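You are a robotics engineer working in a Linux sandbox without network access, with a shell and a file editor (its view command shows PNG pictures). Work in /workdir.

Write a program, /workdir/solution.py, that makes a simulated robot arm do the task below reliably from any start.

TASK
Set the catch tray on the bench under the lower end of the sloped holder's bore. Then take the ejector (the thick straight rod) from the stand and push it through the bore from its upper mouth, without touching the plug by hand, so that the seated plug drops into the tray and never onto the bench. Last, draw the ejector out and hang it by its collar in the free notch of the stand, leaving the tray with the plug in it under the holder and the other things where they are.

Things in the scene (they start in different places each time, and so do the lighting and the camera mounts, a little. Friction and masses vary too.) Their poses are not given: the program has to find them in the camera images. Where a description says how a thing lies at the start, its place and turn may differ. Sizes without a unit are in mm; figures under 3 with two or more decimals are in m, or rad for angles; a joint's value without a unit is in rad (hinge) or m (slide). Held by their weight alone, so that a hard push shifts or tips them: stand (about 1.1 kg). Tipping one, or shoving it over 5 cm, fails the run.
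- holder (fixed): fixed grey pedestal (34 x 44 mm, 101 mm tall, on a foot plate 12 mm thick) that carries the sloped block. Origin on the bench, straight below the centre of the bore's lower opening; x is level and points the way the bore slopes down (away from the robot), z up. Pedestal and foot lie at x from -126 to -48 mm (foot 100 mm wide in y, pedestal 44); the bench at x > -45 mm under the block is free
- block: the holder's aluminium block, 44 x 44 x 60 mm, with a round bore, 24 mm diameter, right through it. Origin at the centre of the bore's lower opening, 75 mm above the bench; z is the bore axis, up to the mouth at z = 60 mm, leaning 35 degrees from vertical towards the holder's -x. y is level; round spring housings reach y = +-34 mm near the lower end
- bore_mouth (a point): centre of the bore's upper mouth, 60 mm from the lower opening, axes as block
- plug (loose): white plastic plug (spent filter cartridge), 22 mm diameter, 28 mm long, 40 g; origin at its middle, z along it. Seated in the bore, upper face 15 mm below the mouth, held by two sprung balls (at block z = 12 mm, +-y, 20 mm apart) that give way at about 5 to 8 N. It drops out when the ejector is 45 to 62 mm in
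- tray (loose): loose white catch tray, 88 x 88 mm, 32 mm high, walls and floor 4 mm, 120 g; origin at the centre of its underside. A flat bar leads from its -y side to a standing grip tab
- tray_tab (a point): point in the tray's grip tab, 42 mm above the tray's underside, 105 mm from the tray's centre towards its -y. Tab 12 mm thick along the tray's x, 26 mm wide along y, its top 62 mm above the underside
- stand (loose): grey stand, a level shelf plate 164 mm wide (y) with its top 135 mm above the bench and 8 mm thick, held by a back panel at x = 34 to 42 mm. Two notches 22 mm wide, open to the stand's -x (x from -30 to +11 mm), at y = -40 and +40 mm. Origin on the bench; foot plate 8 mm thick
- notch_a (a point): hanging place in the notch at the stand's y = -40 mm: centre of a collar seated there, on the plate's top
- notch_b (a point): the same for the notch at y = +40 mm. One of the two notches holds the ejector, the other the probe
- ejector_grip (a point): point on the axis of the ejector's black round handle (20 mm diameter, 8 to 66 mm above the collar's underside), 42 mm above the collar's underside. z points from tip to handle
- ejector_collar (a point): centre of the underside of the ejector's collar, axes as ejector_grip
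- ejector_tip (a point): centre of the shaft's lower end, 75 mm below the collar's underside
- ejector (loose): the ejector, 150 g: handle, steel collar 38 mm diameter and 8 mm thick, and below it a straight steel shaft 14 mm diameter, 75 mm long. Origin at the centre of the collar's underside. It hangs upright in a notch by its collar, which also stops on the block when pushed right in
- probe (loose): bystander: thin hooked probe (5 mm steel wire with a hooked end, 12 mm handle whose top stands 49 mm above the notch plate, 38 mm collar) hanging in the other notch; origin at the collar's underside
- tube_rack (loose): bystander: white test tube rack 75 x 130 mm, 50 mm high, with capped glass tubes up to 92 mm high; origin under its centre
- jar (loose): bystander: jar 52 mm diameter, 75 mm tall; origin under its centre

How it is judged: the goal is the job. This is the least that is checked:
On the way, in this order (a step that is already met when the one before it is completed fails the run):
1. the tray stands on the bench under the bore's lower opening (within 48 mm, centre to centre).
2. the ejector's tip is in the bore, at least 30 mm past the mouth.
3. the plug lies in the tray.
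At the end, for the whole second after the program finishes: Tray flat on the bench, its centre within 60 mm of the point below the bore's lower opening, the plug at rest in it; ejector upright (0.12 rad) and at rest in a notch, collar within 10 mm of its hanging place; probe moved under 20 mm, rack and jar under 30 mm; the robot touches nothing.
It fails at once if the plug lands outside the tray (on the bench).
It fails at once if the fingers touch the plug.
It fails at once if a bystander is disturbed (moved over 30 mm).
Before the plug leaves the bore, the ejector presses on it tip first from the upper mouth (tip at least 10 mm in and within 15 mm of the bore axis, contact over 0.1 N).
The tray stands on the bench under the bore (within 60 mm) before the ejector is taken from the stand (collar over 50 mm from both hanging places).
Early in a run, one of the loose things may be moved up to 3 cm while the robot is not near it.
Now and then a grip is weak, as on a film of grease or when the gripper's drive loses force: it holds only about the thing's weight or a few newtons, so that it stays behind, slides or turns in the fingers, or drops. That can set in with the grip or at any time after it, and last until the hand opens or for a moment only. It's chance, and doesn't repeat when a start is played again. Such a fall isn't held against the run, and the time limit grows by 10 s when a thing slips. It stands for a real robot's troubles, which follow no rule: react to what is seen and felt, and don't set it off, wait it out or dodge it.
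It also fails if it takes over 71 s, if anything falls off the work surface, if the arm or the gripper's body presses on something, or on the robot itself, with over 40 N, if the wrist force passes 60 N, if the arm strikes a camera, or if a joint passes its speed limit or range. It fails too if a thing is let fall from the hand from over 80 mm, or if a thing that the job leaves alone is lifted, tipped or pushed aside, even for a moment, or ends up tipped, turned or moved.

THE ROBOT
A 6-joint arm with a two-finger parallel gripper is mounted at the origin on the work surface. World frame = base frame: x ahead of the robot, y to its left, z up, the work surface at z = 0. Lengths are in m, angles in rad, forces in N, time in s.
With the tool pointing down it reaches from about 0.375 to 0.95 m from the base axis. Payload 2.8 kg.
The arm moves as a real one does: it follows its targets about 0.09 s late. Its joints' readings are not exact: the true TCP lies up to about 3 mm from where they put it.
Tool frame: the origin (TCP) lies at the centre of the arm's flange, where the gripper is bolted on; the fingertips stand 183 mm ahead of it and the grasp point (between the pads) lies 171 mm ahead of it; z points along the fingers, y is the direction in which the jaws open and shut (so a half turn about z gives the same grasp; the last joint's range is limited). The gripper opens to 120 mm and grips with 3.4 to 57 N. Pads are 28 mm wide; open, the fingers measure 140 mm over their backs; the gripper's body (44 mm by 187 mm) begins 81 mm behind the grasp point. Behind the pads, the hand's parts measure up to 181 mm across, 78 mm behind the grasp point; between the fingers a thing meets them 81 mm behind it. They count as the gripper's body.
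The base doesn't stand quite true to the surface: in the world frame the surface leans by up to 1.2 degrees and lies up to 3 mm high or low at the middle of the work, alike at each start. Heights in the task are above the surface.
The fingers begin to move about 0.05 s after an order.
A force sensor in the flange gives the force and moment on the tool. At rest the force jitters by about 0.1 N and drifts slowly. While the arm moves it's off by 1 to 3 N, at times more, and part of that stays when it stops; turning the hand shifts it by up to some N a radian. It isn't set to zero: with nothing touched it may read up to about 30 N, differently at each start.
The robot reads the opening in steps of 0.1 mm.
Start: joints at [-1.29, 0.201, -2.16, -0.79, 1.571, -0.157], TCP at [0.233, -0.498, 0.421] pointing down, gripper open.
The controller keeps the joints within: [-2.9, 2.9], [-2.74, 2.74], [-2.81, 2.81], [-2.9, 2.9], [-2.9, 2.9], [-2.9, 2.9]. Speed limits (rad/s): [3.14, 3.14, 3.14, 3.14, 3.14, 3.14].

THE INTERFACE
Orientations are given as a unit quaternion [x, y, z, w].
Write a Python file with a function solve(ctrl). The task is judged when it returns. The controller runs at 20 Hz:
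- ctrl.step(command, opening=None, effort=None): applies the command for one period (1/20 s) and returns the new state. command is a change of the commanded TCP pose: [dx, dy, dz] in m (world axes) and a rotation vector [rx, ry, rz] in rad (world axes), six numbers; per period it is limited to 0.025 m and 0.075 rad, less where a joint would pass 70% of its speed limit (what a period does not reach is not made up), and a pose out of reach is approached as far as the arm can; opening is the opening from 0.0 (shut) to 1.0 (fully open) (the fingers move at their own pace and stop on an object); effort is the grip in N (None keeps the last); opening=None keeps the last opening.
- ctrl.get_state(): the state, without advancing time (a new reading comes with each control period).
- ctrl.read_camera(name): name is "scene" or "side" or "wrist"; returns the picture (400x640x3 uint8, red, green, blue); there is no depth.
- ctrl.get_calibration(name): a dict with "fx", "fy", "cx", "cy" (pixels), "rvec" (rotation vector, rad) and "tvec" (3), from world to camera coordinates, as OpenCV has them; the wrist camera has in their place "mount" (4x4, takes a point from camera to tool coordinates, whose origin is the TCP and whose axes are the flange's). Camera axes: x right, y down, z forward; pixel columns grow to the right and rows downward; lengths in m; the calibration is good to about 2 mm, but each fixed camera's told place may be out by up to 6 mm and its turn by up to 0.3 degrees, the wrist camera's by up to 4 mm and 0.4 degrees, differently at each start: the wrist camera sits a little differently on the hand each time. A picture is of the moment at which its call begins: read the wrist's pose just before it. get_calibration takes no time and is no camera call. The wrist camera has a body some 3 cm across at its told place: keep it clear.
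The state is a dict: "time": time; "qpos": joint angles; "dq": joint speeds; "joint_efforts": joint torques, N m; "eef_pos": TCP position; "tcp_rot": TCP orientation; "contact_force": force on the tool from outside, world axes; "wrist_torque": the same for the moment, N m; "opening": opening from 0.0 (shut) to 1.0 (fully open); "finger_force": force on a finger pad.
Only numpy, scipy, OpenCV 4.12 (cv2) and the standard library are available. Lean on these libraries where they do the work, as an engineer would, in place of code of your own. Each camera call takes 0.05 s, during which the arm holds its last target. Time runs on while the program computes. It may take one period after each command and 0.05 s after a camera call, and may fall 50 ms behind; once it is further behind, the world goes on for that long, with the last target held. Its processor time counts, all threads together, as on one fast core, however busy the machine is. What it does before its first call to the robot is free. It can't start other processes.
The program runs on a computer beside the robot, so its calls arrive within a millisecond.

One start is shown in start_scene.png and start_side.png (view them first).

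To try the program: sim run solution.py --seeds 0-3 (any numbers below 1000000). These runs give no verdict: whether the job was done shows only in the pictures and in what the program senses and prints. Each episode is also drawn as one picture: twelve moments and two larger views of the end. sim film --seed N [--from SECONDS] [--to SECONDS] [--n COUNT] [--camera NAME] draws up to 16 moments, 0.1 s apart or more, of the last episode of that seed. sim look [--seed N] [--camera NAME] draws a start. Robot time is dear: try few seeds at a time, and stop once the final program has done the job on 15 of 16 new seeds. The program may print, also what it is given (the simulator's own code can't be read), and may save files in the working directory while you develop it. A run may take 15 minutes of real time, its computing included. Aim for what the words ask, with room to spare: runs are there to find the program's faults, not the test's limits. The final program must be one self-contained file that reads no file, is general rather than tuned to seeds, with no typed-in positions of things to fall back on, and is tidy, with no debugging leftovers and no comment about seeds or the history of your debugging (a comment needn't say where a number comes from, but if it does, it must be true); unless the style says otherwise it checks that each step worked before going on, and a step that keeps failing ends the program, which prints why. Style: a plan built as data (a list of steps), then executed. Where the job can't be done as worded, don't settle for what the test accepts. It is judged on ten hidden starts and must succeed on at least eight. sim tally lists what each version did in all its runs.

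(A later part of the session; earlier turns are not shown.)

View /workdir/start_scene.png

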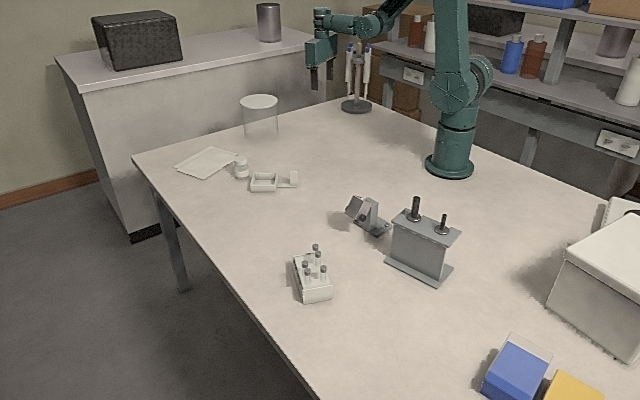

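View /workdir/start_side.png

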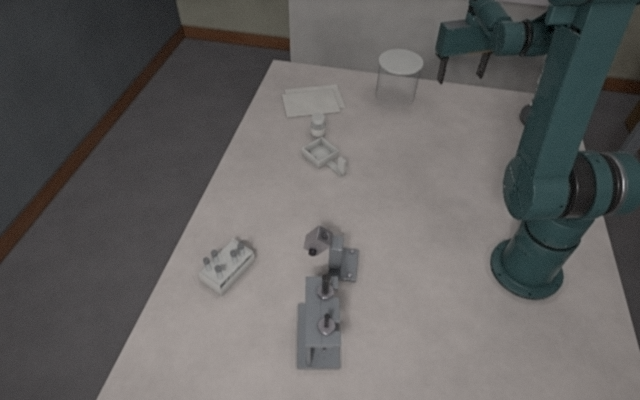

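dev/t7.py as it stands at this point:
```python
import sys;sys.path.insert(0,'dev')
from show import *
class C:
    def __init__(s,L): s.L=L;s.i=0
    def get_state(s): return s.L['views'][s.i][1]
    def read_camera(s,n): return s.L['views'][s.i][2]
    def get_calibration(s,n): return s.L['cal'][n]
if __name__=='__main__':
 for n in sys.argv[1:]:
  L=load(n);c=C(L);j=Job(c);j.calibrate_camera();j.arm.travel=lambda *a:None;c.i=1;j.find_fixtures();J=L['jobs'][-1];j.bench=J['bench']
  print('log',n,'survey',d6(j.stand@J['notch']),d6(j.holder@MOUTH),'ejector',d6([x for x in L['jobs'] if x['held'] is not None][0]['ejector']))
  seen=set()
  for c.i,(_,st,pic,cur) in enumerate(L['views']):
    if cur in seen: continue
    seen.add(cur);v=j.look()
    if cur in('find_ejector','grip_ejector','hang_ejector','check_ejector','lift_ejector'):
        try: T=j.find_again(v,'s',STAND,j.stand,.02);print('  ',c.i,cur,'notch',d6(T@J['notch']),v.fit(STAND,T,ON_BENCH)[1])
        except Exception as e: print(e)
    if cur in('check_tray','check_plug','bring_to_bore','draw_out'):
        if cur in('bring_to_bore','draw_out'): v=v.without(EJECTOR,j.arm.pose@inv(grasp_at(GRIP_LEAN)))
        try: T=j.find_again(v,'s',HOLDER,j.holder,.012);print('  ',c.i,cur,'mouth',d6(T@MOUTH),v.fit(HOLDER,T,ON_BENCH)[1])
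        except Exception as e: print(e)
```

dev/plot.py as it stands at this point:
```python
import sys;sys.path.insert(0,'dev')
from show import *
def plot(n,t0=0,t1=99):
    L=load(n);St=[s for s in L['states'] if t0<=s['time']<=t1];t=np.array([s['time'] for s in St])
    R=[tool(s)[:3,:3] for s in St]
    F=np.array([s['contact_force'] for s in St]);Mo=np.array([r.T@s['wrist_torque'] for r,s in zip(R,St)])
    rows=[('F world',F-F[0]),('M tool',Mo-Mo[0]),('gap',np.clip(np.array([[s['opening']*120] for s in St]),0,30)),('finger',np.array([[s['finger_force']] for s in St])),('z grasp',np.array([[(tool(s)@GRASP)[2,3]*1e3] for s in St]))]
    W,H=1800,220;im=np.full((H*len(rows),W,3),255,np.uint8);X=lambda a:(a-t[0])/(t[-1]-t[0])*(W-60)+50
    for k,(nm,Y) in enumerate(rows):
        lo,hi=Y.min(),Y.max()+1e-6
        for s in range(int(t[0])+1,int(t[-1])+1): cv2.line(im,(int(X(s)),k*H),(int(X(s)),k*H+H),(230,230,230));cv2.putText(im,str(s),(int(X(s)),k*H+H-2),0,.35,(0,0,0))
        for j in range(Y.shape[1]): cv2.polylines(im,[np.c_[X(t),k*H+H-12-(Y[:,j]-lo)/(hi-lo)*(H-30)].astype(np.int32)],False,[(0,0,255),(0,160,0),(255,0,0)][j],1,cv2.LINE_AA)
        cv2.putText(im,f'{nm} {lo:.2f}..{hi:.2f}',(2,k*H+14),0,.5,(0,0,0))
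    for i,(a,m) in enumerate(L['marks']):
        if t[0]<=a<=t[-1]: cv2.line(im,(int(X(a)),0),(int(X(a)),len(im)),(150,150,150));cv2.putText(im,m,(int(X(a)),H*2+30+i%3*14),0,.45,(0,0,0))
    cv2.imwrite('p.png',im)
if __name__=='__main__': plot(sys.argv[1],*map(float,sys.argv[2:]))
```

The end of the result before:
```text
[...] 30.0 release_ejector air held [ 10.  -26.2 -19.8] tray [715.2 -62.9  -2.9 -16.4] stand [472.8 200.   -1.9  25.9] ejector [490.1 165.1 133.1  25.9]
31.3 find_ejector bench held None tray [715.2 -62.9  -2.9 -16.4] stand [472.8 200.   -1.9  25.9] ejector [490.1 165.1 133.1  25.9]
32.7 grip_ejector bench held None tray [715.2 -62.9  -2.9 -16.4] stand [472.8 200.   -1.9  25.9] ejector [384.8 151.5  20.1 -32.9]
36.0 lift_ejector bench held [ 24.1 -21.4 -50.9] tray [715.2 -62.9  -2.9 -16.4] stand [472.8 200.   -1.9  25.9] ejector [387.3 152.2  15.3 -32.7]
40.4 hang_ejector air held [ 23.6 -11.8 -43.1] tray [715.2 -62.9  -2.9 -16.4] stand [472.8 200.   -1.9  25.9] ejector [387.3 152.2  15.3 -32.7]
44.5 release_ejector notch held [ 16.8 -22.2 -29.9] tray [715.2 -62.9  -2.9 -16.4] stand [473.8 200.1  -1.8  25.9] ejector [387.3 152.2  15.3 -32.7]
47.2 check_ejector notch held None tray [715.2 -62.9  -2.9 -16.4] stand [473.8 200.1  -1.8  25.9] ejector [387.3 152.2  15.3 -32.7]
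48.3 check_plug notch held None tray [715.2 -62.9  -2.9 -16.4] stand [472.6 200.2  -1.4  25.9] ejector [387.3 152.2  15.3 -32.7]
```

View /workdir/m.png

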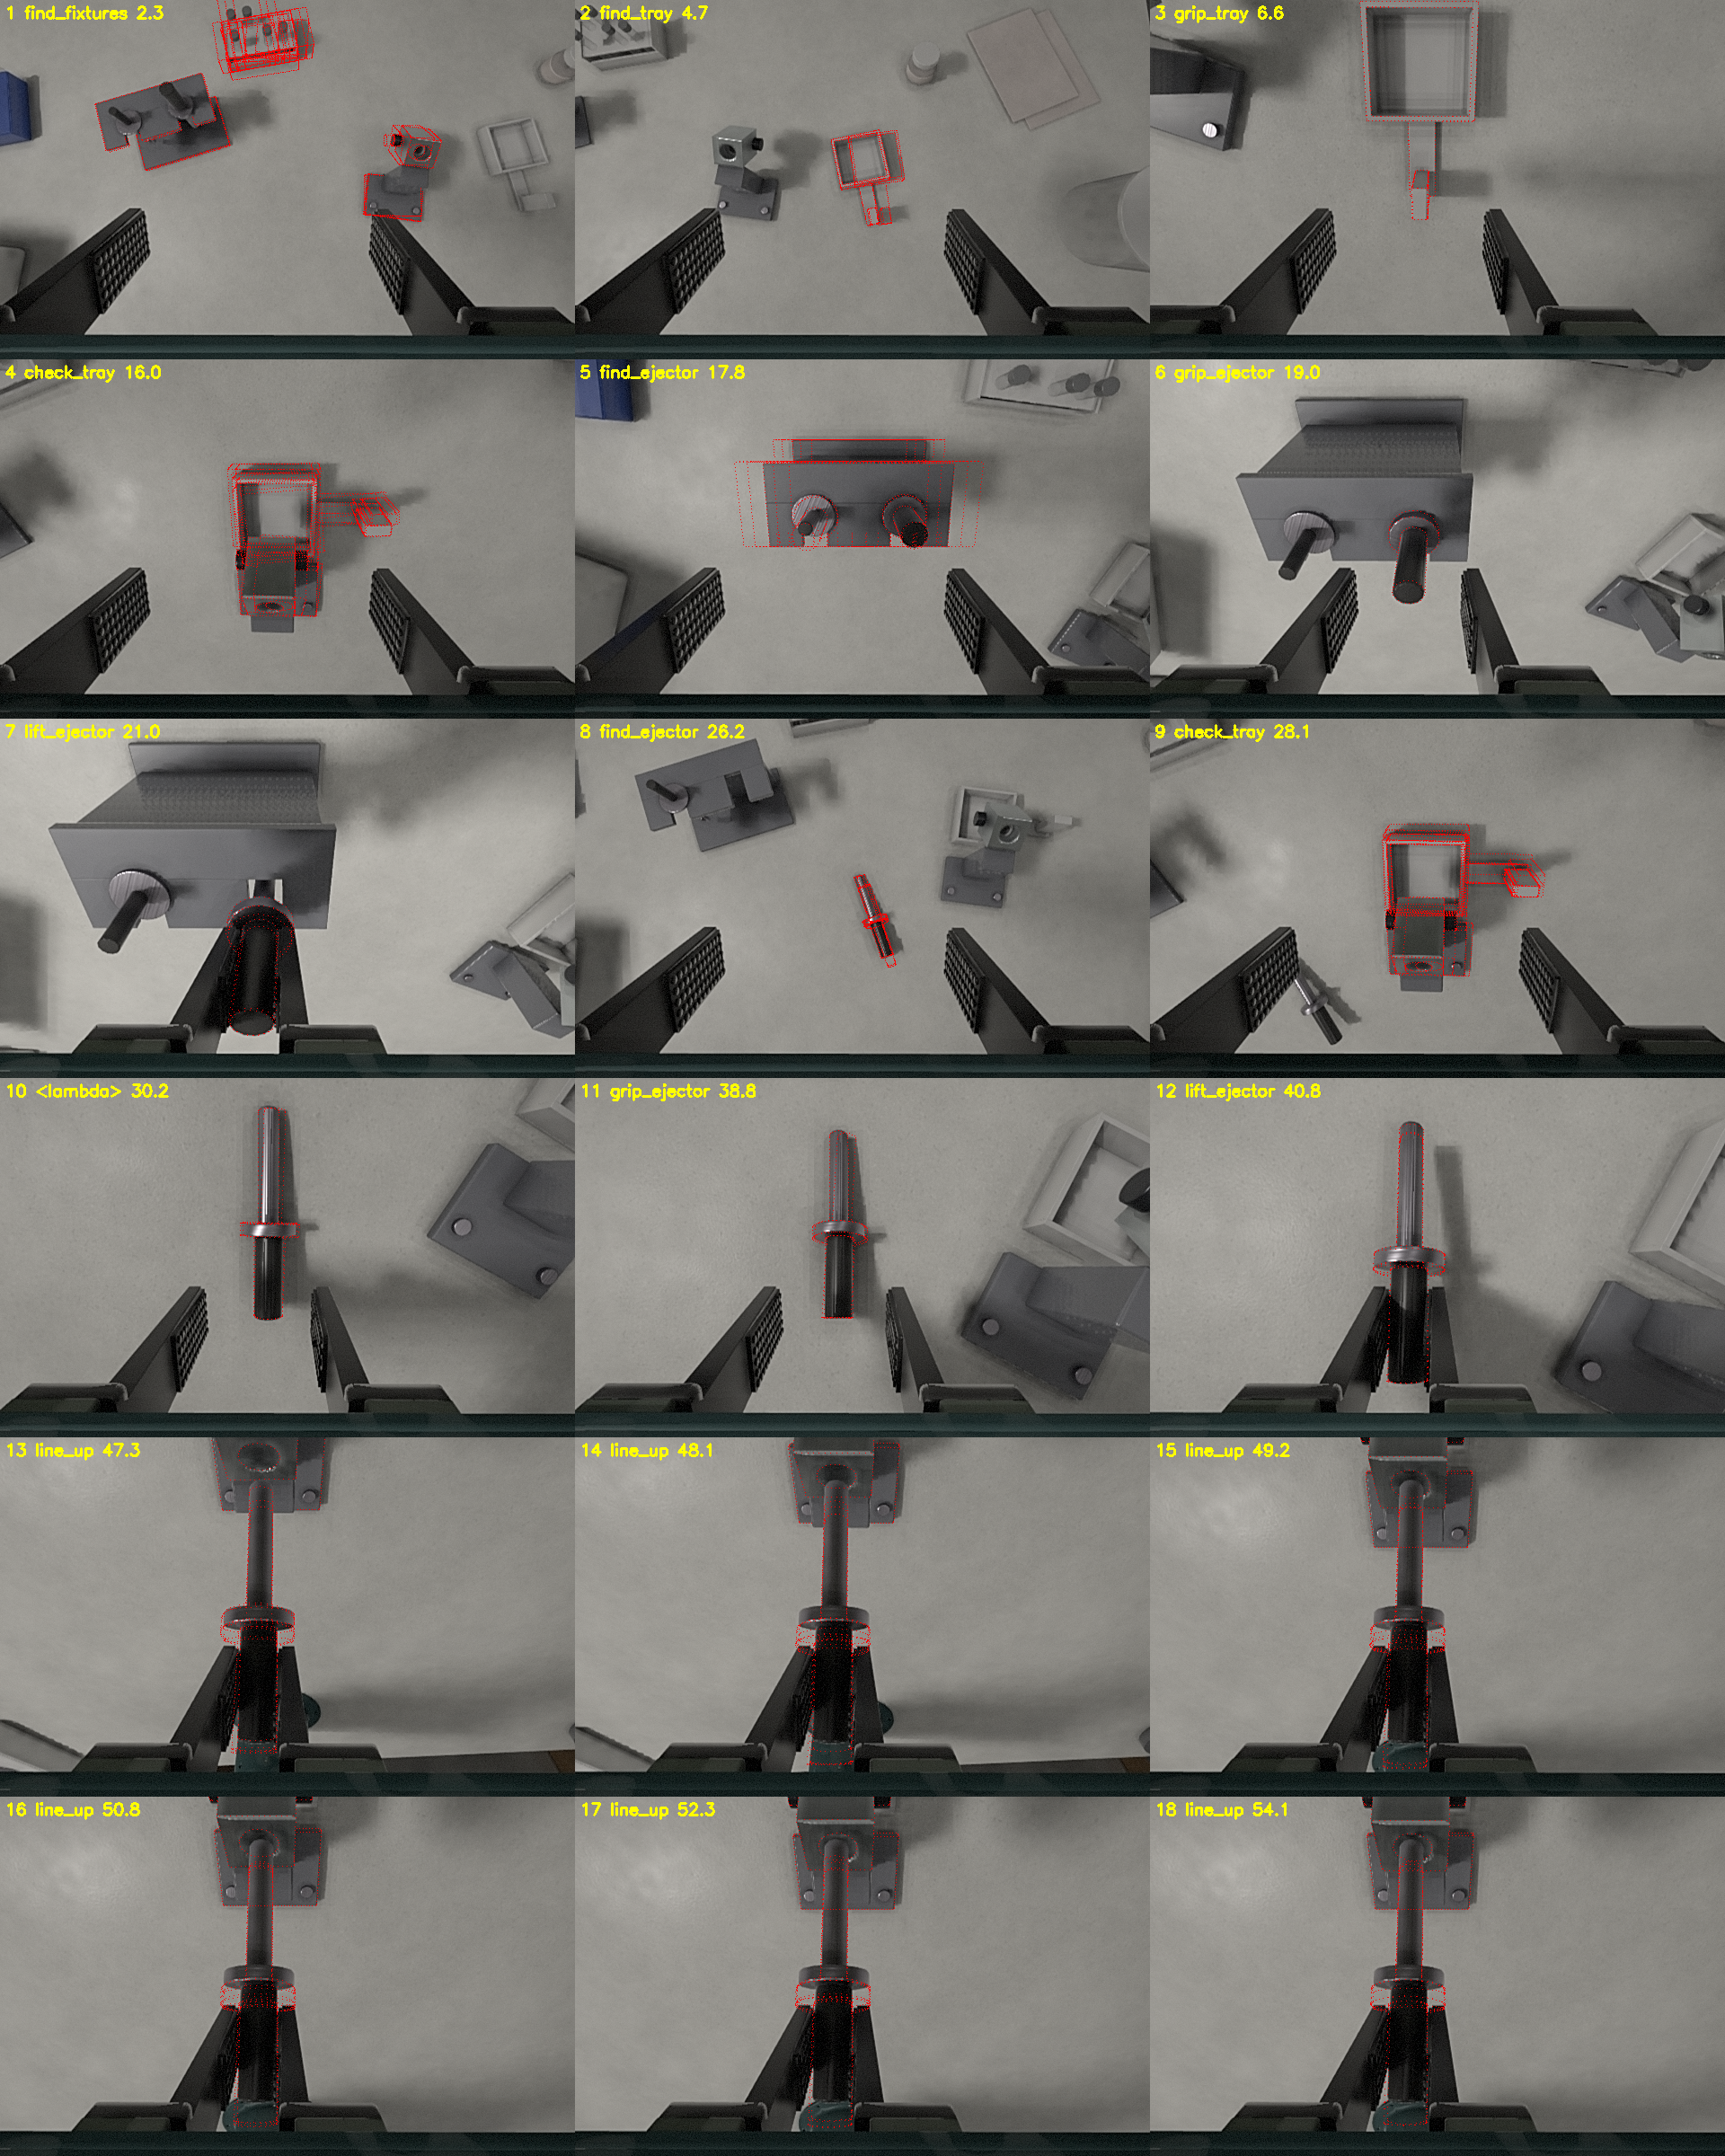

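```bash
cd /workdir && python3 dev/show.py 26 12 13 14 15 | grep -E "^1[2-6] " ; cp m.png m2.png; python3 dev/show.py 25 12 13 15 18 >/dev/null; cat dev/t23.py; grep -n "slides = " dev/job.py
```

View /workdir/m.png

View /workdir/m2.png

```text
12 32.4 find_ejector EJECTOR [383.7 150.2  19.6  -1.6 -81.2 -36. ] 0.74 moved [0.7 0.8 0.2] inhand [-118.8   62.2 -346.5  -26.3  -64.3  -12. ]
12 32.4 find_ejector EJECTOR [384.8 151.5  20.1  -2.2 -81.4 -32.9] 0.91 moved [ 0.2 -0.3  0.8] inhand [-117.5   63.6 -346.3  -25.1  -64.4  -10.8]
12 32.4 find_ejector EJECTOR [378.2 157.   15.1   0.8 -81.1 -36. ] 0.73 moved [ 2.3  0.6 -0.7] inhand [-125.3   69.  -349.   -23.9  -64.2  -12.2]
12 32.4 find_ejector EJECTOR [377.1 155.8  14.7   1.3 -80.6 -39. ] 0.57 moved [ 1.  -0.9 -1.2] inhand [-126.5   67.8 -349.1  -25.   -64.1  -13.6]
13 34.8 grip_ejector EJECTOR [387.3 152.2  15.3  -2.1 -82.5 -32.7] 0.66 moved [ 1.6 -0.5 -4.8] inhand [ 22.8   7.  -93.    9.1 -51.    3.2]
13 34.8 grip_ejector EJECTOR [385.7 154.3  20.   -2.1 -80.1 -30.3] 0.52 moved [-0.7  0.2 -0.1] inhand [ 23.1   7.3 -87.6  10.5 -48.7   4.6]
14 36.6 lift_ejector EJECTOR [380.8 147.4  39.6  -2.  -82.3 -45. ] 0.74 moved [-0.4  0.6 -1.2] inhand [ 22.9   0.1 -22.1  -0.5 -50.9  -0. ]
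14 36.6 lift_ejector EJECTOR [377.4 150.   46.9  -0.3 -74.4 -45.8] 0.73 moved [ 0.2 -1.  -1. ] inhand [ 23.1  -0.6 -13.7   0.4 -43.1  -0. ]
14 36.6 lift_ejector EJECTOR [374.6 153.7  42.8  -1.2 -79.5 -45.4] 0.64 moved [ 0.  -0.1  0.5] inhand [ 17.   -0.  -14.7  -0.1 -48.1   0. ]
14 36.6 lift_ejector EJECTOR [376.8 150.2  48.7  -0.4 -74.4 -45.7] 0.69 moved [-0.3 -0.9 -0.5] inhand [ 23.6  -0.8 -11.8   0.4 -43.1  -0. ]
15 41.4 hang_ejector EJECTOR [439.4 139.5 225.   -0.2   3.6  25.9] 0.43 moved [-0.9 -1.2  0.6] inhand [ 22.3  -0.7 -12.2  -0.3 -39.5  -0. ]
15 41.4 hang_ejector EJECTOR [430.2 135.5 221.1   0.1  10.3  25.9] 0.87 moved [0.9 0.1 0.4] inhand [ 17.5  -0.3 -21.9   0.  -32.8   0. ]
15 41.4 hang_ejector EJECTOR [429.7 135.5 221.5   0.2  12.6  25.9] 0.87 moved [-0.3 -0.3 -0.4] inhand [ 17.   -0.1 -22.    0.2 -30.5  -0. ]
15 41.4 hang_ejector EJECTOR [428.7 135.  220.   -0.    9.8  25.9] 0.85 moved [ 0.  -0.1  0.7] inhand [ 17.1  -0.1 -23.8  -0.1 -33.2  -0. ]
15 41.4 hang_ejector STAND [474.1 200.1  -1.6  -0.2   0.1  25.8] 0.86 moved [1.4 0.1 0.2]
16 42.5 hang_ejector EJECTOR [442.6 139.1 226.1   0.3   0.4  25.7] 0.85 moved [-0.2 -0.2 -0.1] inhand [ 16.8  -0.1 -22.2   0.3 -29.9   0. ]
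16 42.5 hang_ejector EJECTOR [443.4 139.3 226.    0.1  -2.4  25.7] 0.84 moved [-0.9 -0.7 -0.9] inhand [ 17.6  -0.3 -21.8   0.  -32.8   0. ]
16 42.5 hang_ejector EJECTOR [443.5 139.3 226.    0.   -2.3  25.7] 0.85 moved [-1.4 -1.  -2.1] inhand [ 17.6  -0.3 -21.8   0.  -32.7  -0. ]
16 42.5 hang_ejector EJECTOR [442.7 139.2 226.4   0.3   1.1  25.7] 0.86 moved [-0.9 -0.5 -1.5] inhand [ 16.7  -0.1 -21.8   0.3 -29.2  -0. ]
16 42.5 hang_ejector STAND [473.8 200.1  -1.8  -0.2   0.1  25.9] 0.91 moved [-0.3  0.  -0.2]
import sys;sys.path.insert(0,'dev')
from t7 import *
tip=lambda h:(DOWN@h@shift(z=-SHAFT))[[0,2],3]*1e3
E={}
for n in sys.argv[1:]:
    L=load(n);c=C(L);j=Job(c);j.calibrate_camera();k=[m[1] for m in L['marks']].index('lift_ejector');h=L['jobs'][k]['held'];out=[];seen=set()
    for c.i,(_,st,pic,cur) in enumerate(L['views']):
        if cur in('lift_ejector','line_up','push_plug','draw_out','hang_ejector') and cur not in seen:
            seen.add(cur);full=cur in('line_up','hang_ejector');v=j.look()
            j.held=h;j.see_held(v,full);h=j.held
            j.held=h@shift(z=.014)@turn(EY,.25*full)
            try: j.see_held(v,full)
            except StepFailed: out.append('FAIL');continue
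            d=tip(j.held)-tip(h);E.setdefault(cur,[]).append(np.linalg.norm(d));out.append(f'{cur[:4]} {d6(DOWN@h)[4]:.1f} {d}')
    print(n,*out)
print({k:np.round([np.median(v),max(v)],1) for k,v in E.items()})
57:    slides = grid(y=np.arange(-9, 10, 1.5) * MM, z=np.arange(-21, 22, 1.5) * MM)
286:        slides = grid(x=np.arange(-10, 11, 2) * MM, z=np.arange(-48, 9, 1.5) * MM)
```

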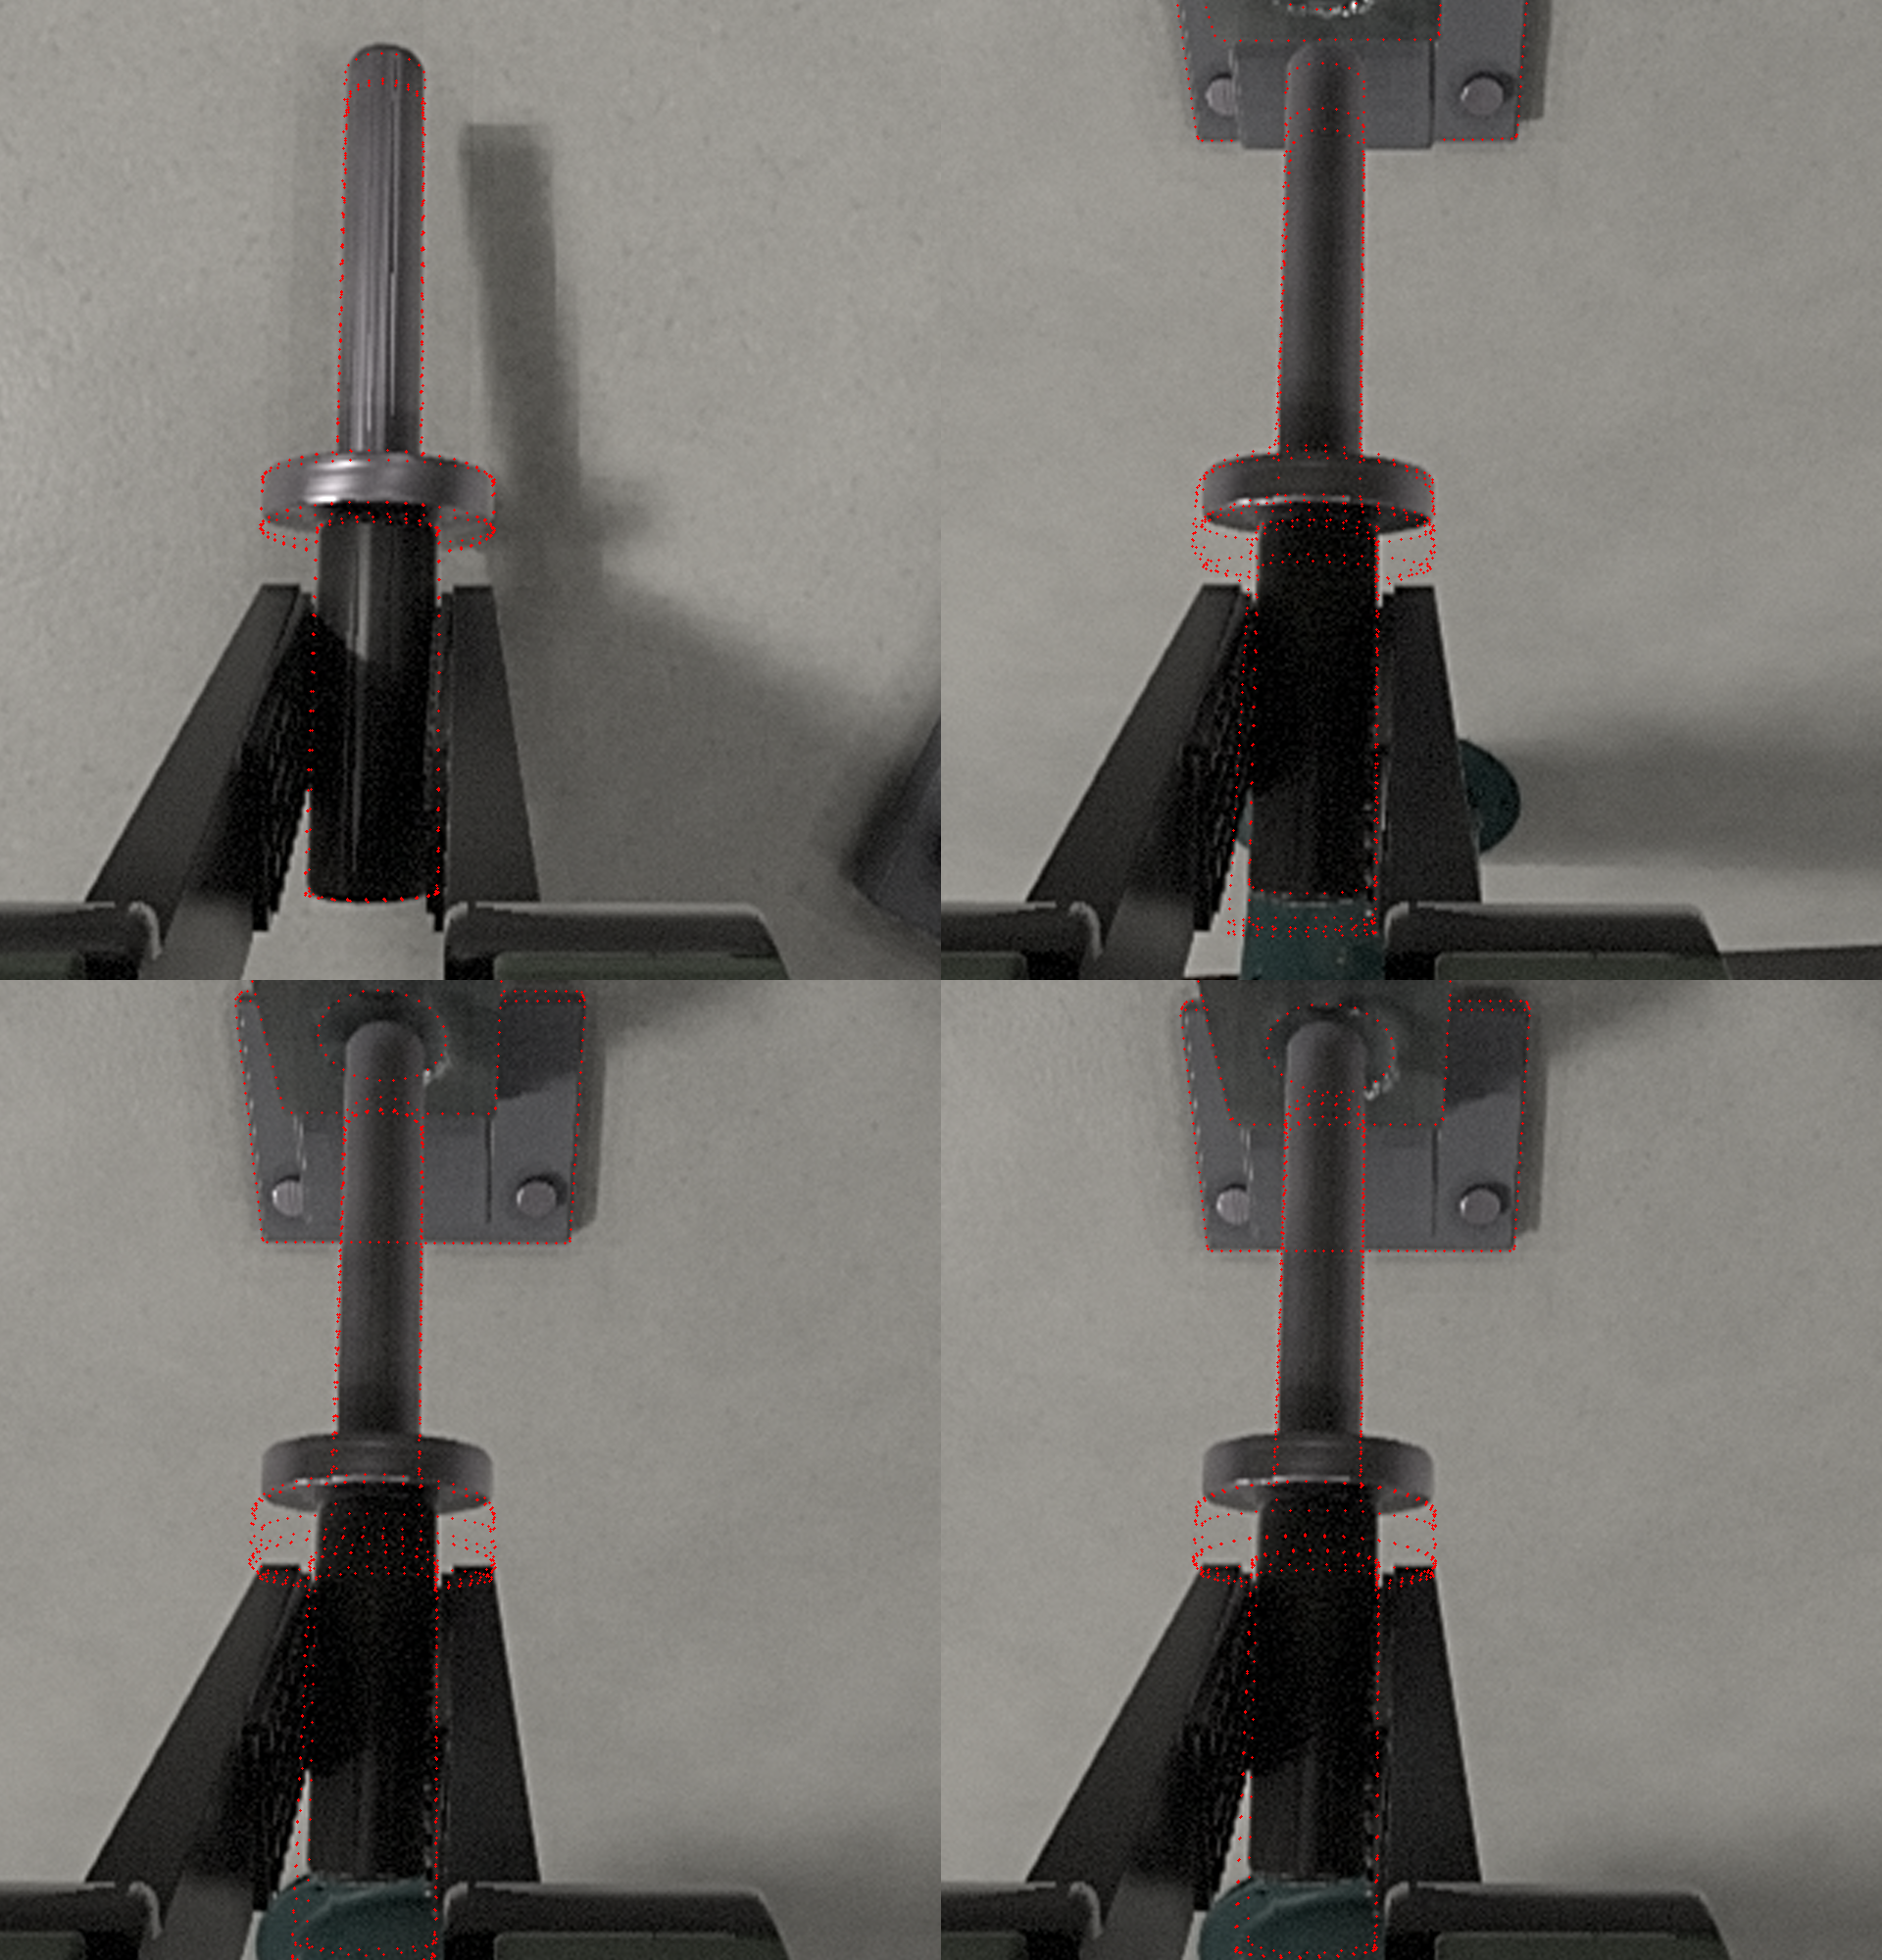

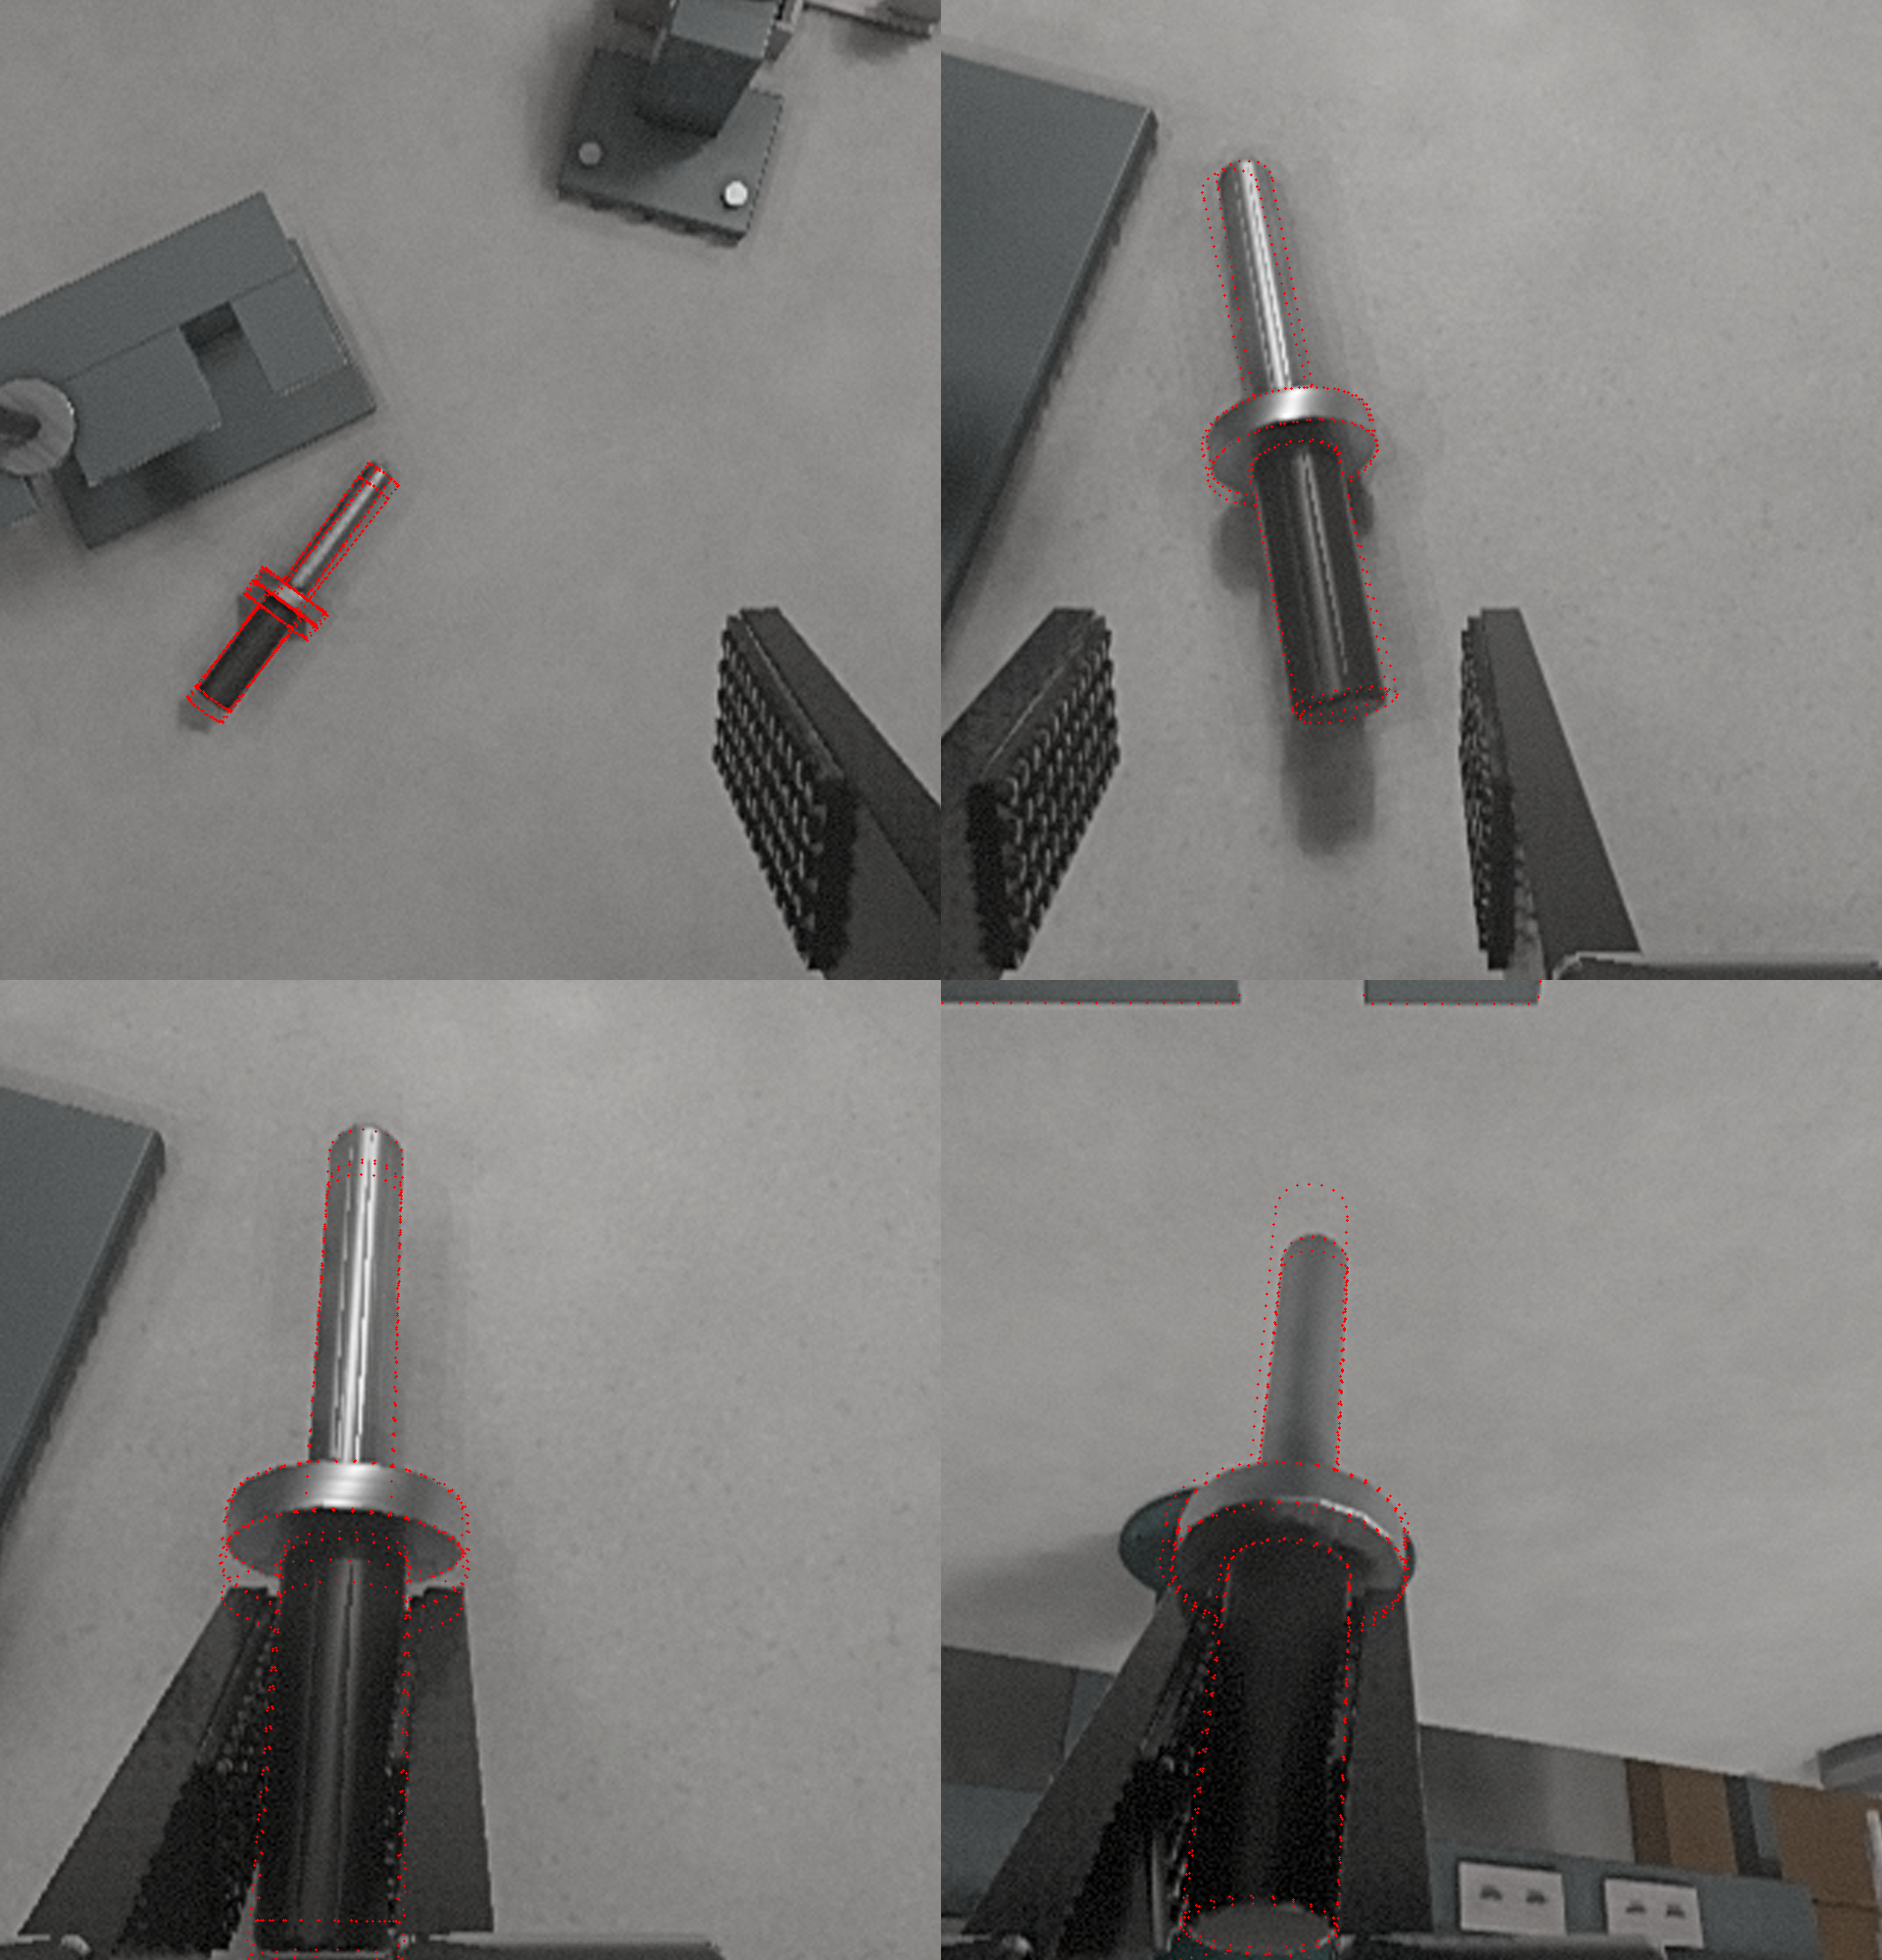

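```bash
cd /workdir && cat > dev/t28.py <<'E'
import sys;sys.path.insert(0,'dev')
from t7 import *
for n,idx in((25,[7,12,13,15]),(26,[7,8,14,15])):
  L=load(n);c=C(L);j=Job(c);j.calibrate_camera()
  for c.i in idx:
    view=j.look();hand=j.arm.pose
    line = view.project(hand, grid(x=np.arange(6, -62, -0.25) * MM))
    line = line[view.is_free(line) | (line[:, 1] < 340)]
    red, green, blue = sample(cv2.blur(view.picture, (7, 1)), line[None])[0].T.astype(float)
    black = (green < 0.45 * np.median(view.picture[::4, ::4, 1])) & (green - red < 12)
    end_row = line[np.cumsum(black - 0.5).argmax(), 1]
    print(n,c.i,'end',end_row.round(),'last',line[-1,1].round(),[view.project(f[4],HANDLE_TOP.points)[:,1].__array__().round()[[0,12]].tolist() for f in L['fits'] if f[0]==c.i and f[1].startswith('EJ')])
    print('  ',[(int(a),int(r),int(g)) for a,r,g in zip(line[-100::7,1],red[-100::7],green[-100::7])])
E
python3 dev/t28.py; python3 dev/plot.py 26 35 45; sed -n 262,298p dev/job.py
```

View /workdir/p.png

```text
25 7 end 350.0 last 364.0 [[322.0, 352.0], [324.0, 352.0]]
   [(322, 14, 13), (325, 14, 14), (328, 32, 32), (331, 41, 40), (334, 47, 46), (337, 51, 51), (340, 51, 50), (343, 54, 53), (346, 52, 51), (349, 45, 44), (352, 164, 162), (355, 180, 178), (358, 179, 176), (360, 180, 177), (363, 181, 178)]
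25 12 end 340.0 last 364.0 [[340.0, 331.0], [339.0, 335.0], [339.0, 334.0], [339.0, 335.0]]
   [(322, 7, 7), (325, 4, 4), (328, 7, 7), (331, 7, 7), (334, 11, 11), (337, 5, 5), (340, 103, 101), (343, 131, 129), (346, 132, 131), (349, 131, 130), (352, 134, 132), (355, 133, 131), (358, 135, 133), (360, 138, 136), (363, 139, 136)]
25 13 end 354.0 last 364.0 [[337.0, 329.0], [350.0, 341.0], [349.0, 351.0], [345.0, 348.0]]
   [(322, 10, 10), (325, 14, 14), (328, 13, 12), (331, 11, 11), (334, 13, 13), (337, 33, 33), (340, 68, 72), (343, 39, 49), (346, 39, 50), (349, 41, 52), (352, 39, 50), (355, 40, 52), (358, 38, 50), (360, 36, 48), (363, 32, 45)]
25 15 end 364.0 last 364.0 [[363.0, 358.0], [367.0, 362.0], [369.0, 362.0], [365.0, 354.0]]
   [(322, 15, 14), (325, 19, 19), (328, 18, 18), (331, 15, 14), (334, 17, 16), (337, 30, 30), (340, 61, 67), (343, 56, 66), (346, 25, 36), (349, 25, 35), (352, 30, 40), (355, 31, 42), (358, 34, 45), (360, 34, 45), (363, 35, 46)]
26 7 end 361.0 last 373.0 [[332.0, 362.0], [332.0, 362.0]]
   [(329, 20, 20), (332, 21, 21), (335, 23, 23), (339, 27, 27), (342, 30, 30), (345, 30, 30), (348, 30, 30), (351, 29, 29), (354, 40, 39), (357, 45, 45), (360, 49, 49), (363, 160, 160), (366, 154, 154), (369, 152, 152), (372, 145, 147)]
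26 8 end 361.0 last 373.0 [[332.0, 363.0], [332.0, 363.0], [332.0, 362.0], [335.0, 362.0]]
   [(329, 24, 24), (332, 28, 28), (335, 27, 26), (339, 23, 23), (342, 26, 25), (345, 24, 23), (348, 29, 27), (351, 28, 27), (354, 26, 26), (357, 27, 27), (360, 28, 27), (363, 140, 139), (366, 136, 135), (369, 137, 136), (372, 137, 136)]
26 14 end 373.0 last 373.0 [[353.0, 353.0], [363.0, 369.0], [378.0, 377.0], [365.0, 371.0]]
   [(329, 38, 37), (332, 35, 35), (335, 31, 31), (339, 34, 34), (342, 32, 32), (345, 33, 33), (348, 28, 28), (351, 27, 27), (354, 27, 27), (357, 28, 28), (360, 30, 29), (363, 50, 49), (366, 50, 49), (369, 55, 54), (372, 58, 58)]
26 15 end 362.0 last 373.0 [[364.0, 373.0], [347.0, 364.0], [344.0, 364.0], [345.0, 362.0]]
   [(329, 13, 12), (332, 12, 13), (335, 16, 16), (339, 8, 8), (342, 8, 8), (345, 8, 8), (348, 67, 66), (351, 51, 51), (354, 58, 58), (357, 58, 58), (360, 61, 61), (363, 61, 68), (366, 42, 56), (369, 43, 58), (372, 43, 58)]
        return self.tip_at(self.level(self.stand) @ shift(x, z=self.stand[2, 3] - self.bench + lift - SHAFT) @ self.notch)

    def see_held(self, view, shaft_seen=True):
        """Measure how the ejector sits between the pads; returns how far its tip has moved there."""
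        if self.arm.gap < 15:
            raise StepFailed("the fingers lost the ejector")
        hand, before = self.arm.pose, self.held
        line = view.project(hand, grid(x=np.arange(6, -62, -0.25) * MM))
        line = line[view.is_free(line) | (line[:, 1] < 340)]
        red, green, _ = sample(cv2.blur(view.picture, (7, 1)), line[None])[0].T.astype(float)
        black = (green < 0.45 * np.median(view.picture[::4, ::4, 1])) & (green - red < 12)
        end_row = line[np.cumsum(black - 0.5).argmax(), 1]

        def handle_ends_there(pose, offsets=grid()):
            """The black stretch ends somewhere on the handle's top face, which may shine."""
            rim = view.project(pose, (offsets[:, None] + HANDLE_TOP.points).reshape(-1, 3))[:, 1]
            rim = np.minimum(rim.reshape(len(offsets), -1), line[-1, 1])
            return 0.25 * np.exp(-((np.clip(end_row, rim.min(1), rim.max(1)) - end_row) / 6) ** 2)

        if shaft_seen:
            shape, doubt = EJECTOR, IN_HAND
            leans = [hand @ inv(grasp_at(lean)) for lean in np.radians(np.arange(-30, 76, 3))]
        else:
            shape, doubt, leans = EJECTOR_HEAD, IN_HAND[:4] + (0.005, 1e-6), [hand @ before]
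        slides = grid(x=np.arange(-10, 11, 2) * MM, z=np.arange(-48, 9, 1.5) * MM)
        fits = [view.fit(shape, pose, doubt, (2, 1.5, 1.5, 1.5))
                for pose in [hand @ before] + view.match(shape, leans, slides, 3, handle_ends_there)]
        pose, quality = best([(pose, quality + handle_ends_there(pose)[0] + 0.1 * (i == 0))
                              for i, (pose, quality) in enumerate(fits)])
        if quality < 0.45:
            raise StepFailed("the ejector is not to be seen in the hand")
        self.held = between_pads(inv(hand) @ pose)
        return distance(before @ shift(z=-SHAFT), self.held @ shift(z=-SHAFT))

    def check_no_slide(self):
        if self.see_held(self.look(), shaft_seen=False) > 0.006:
            raise StepFailed("the ejector slides in the fingers")
```

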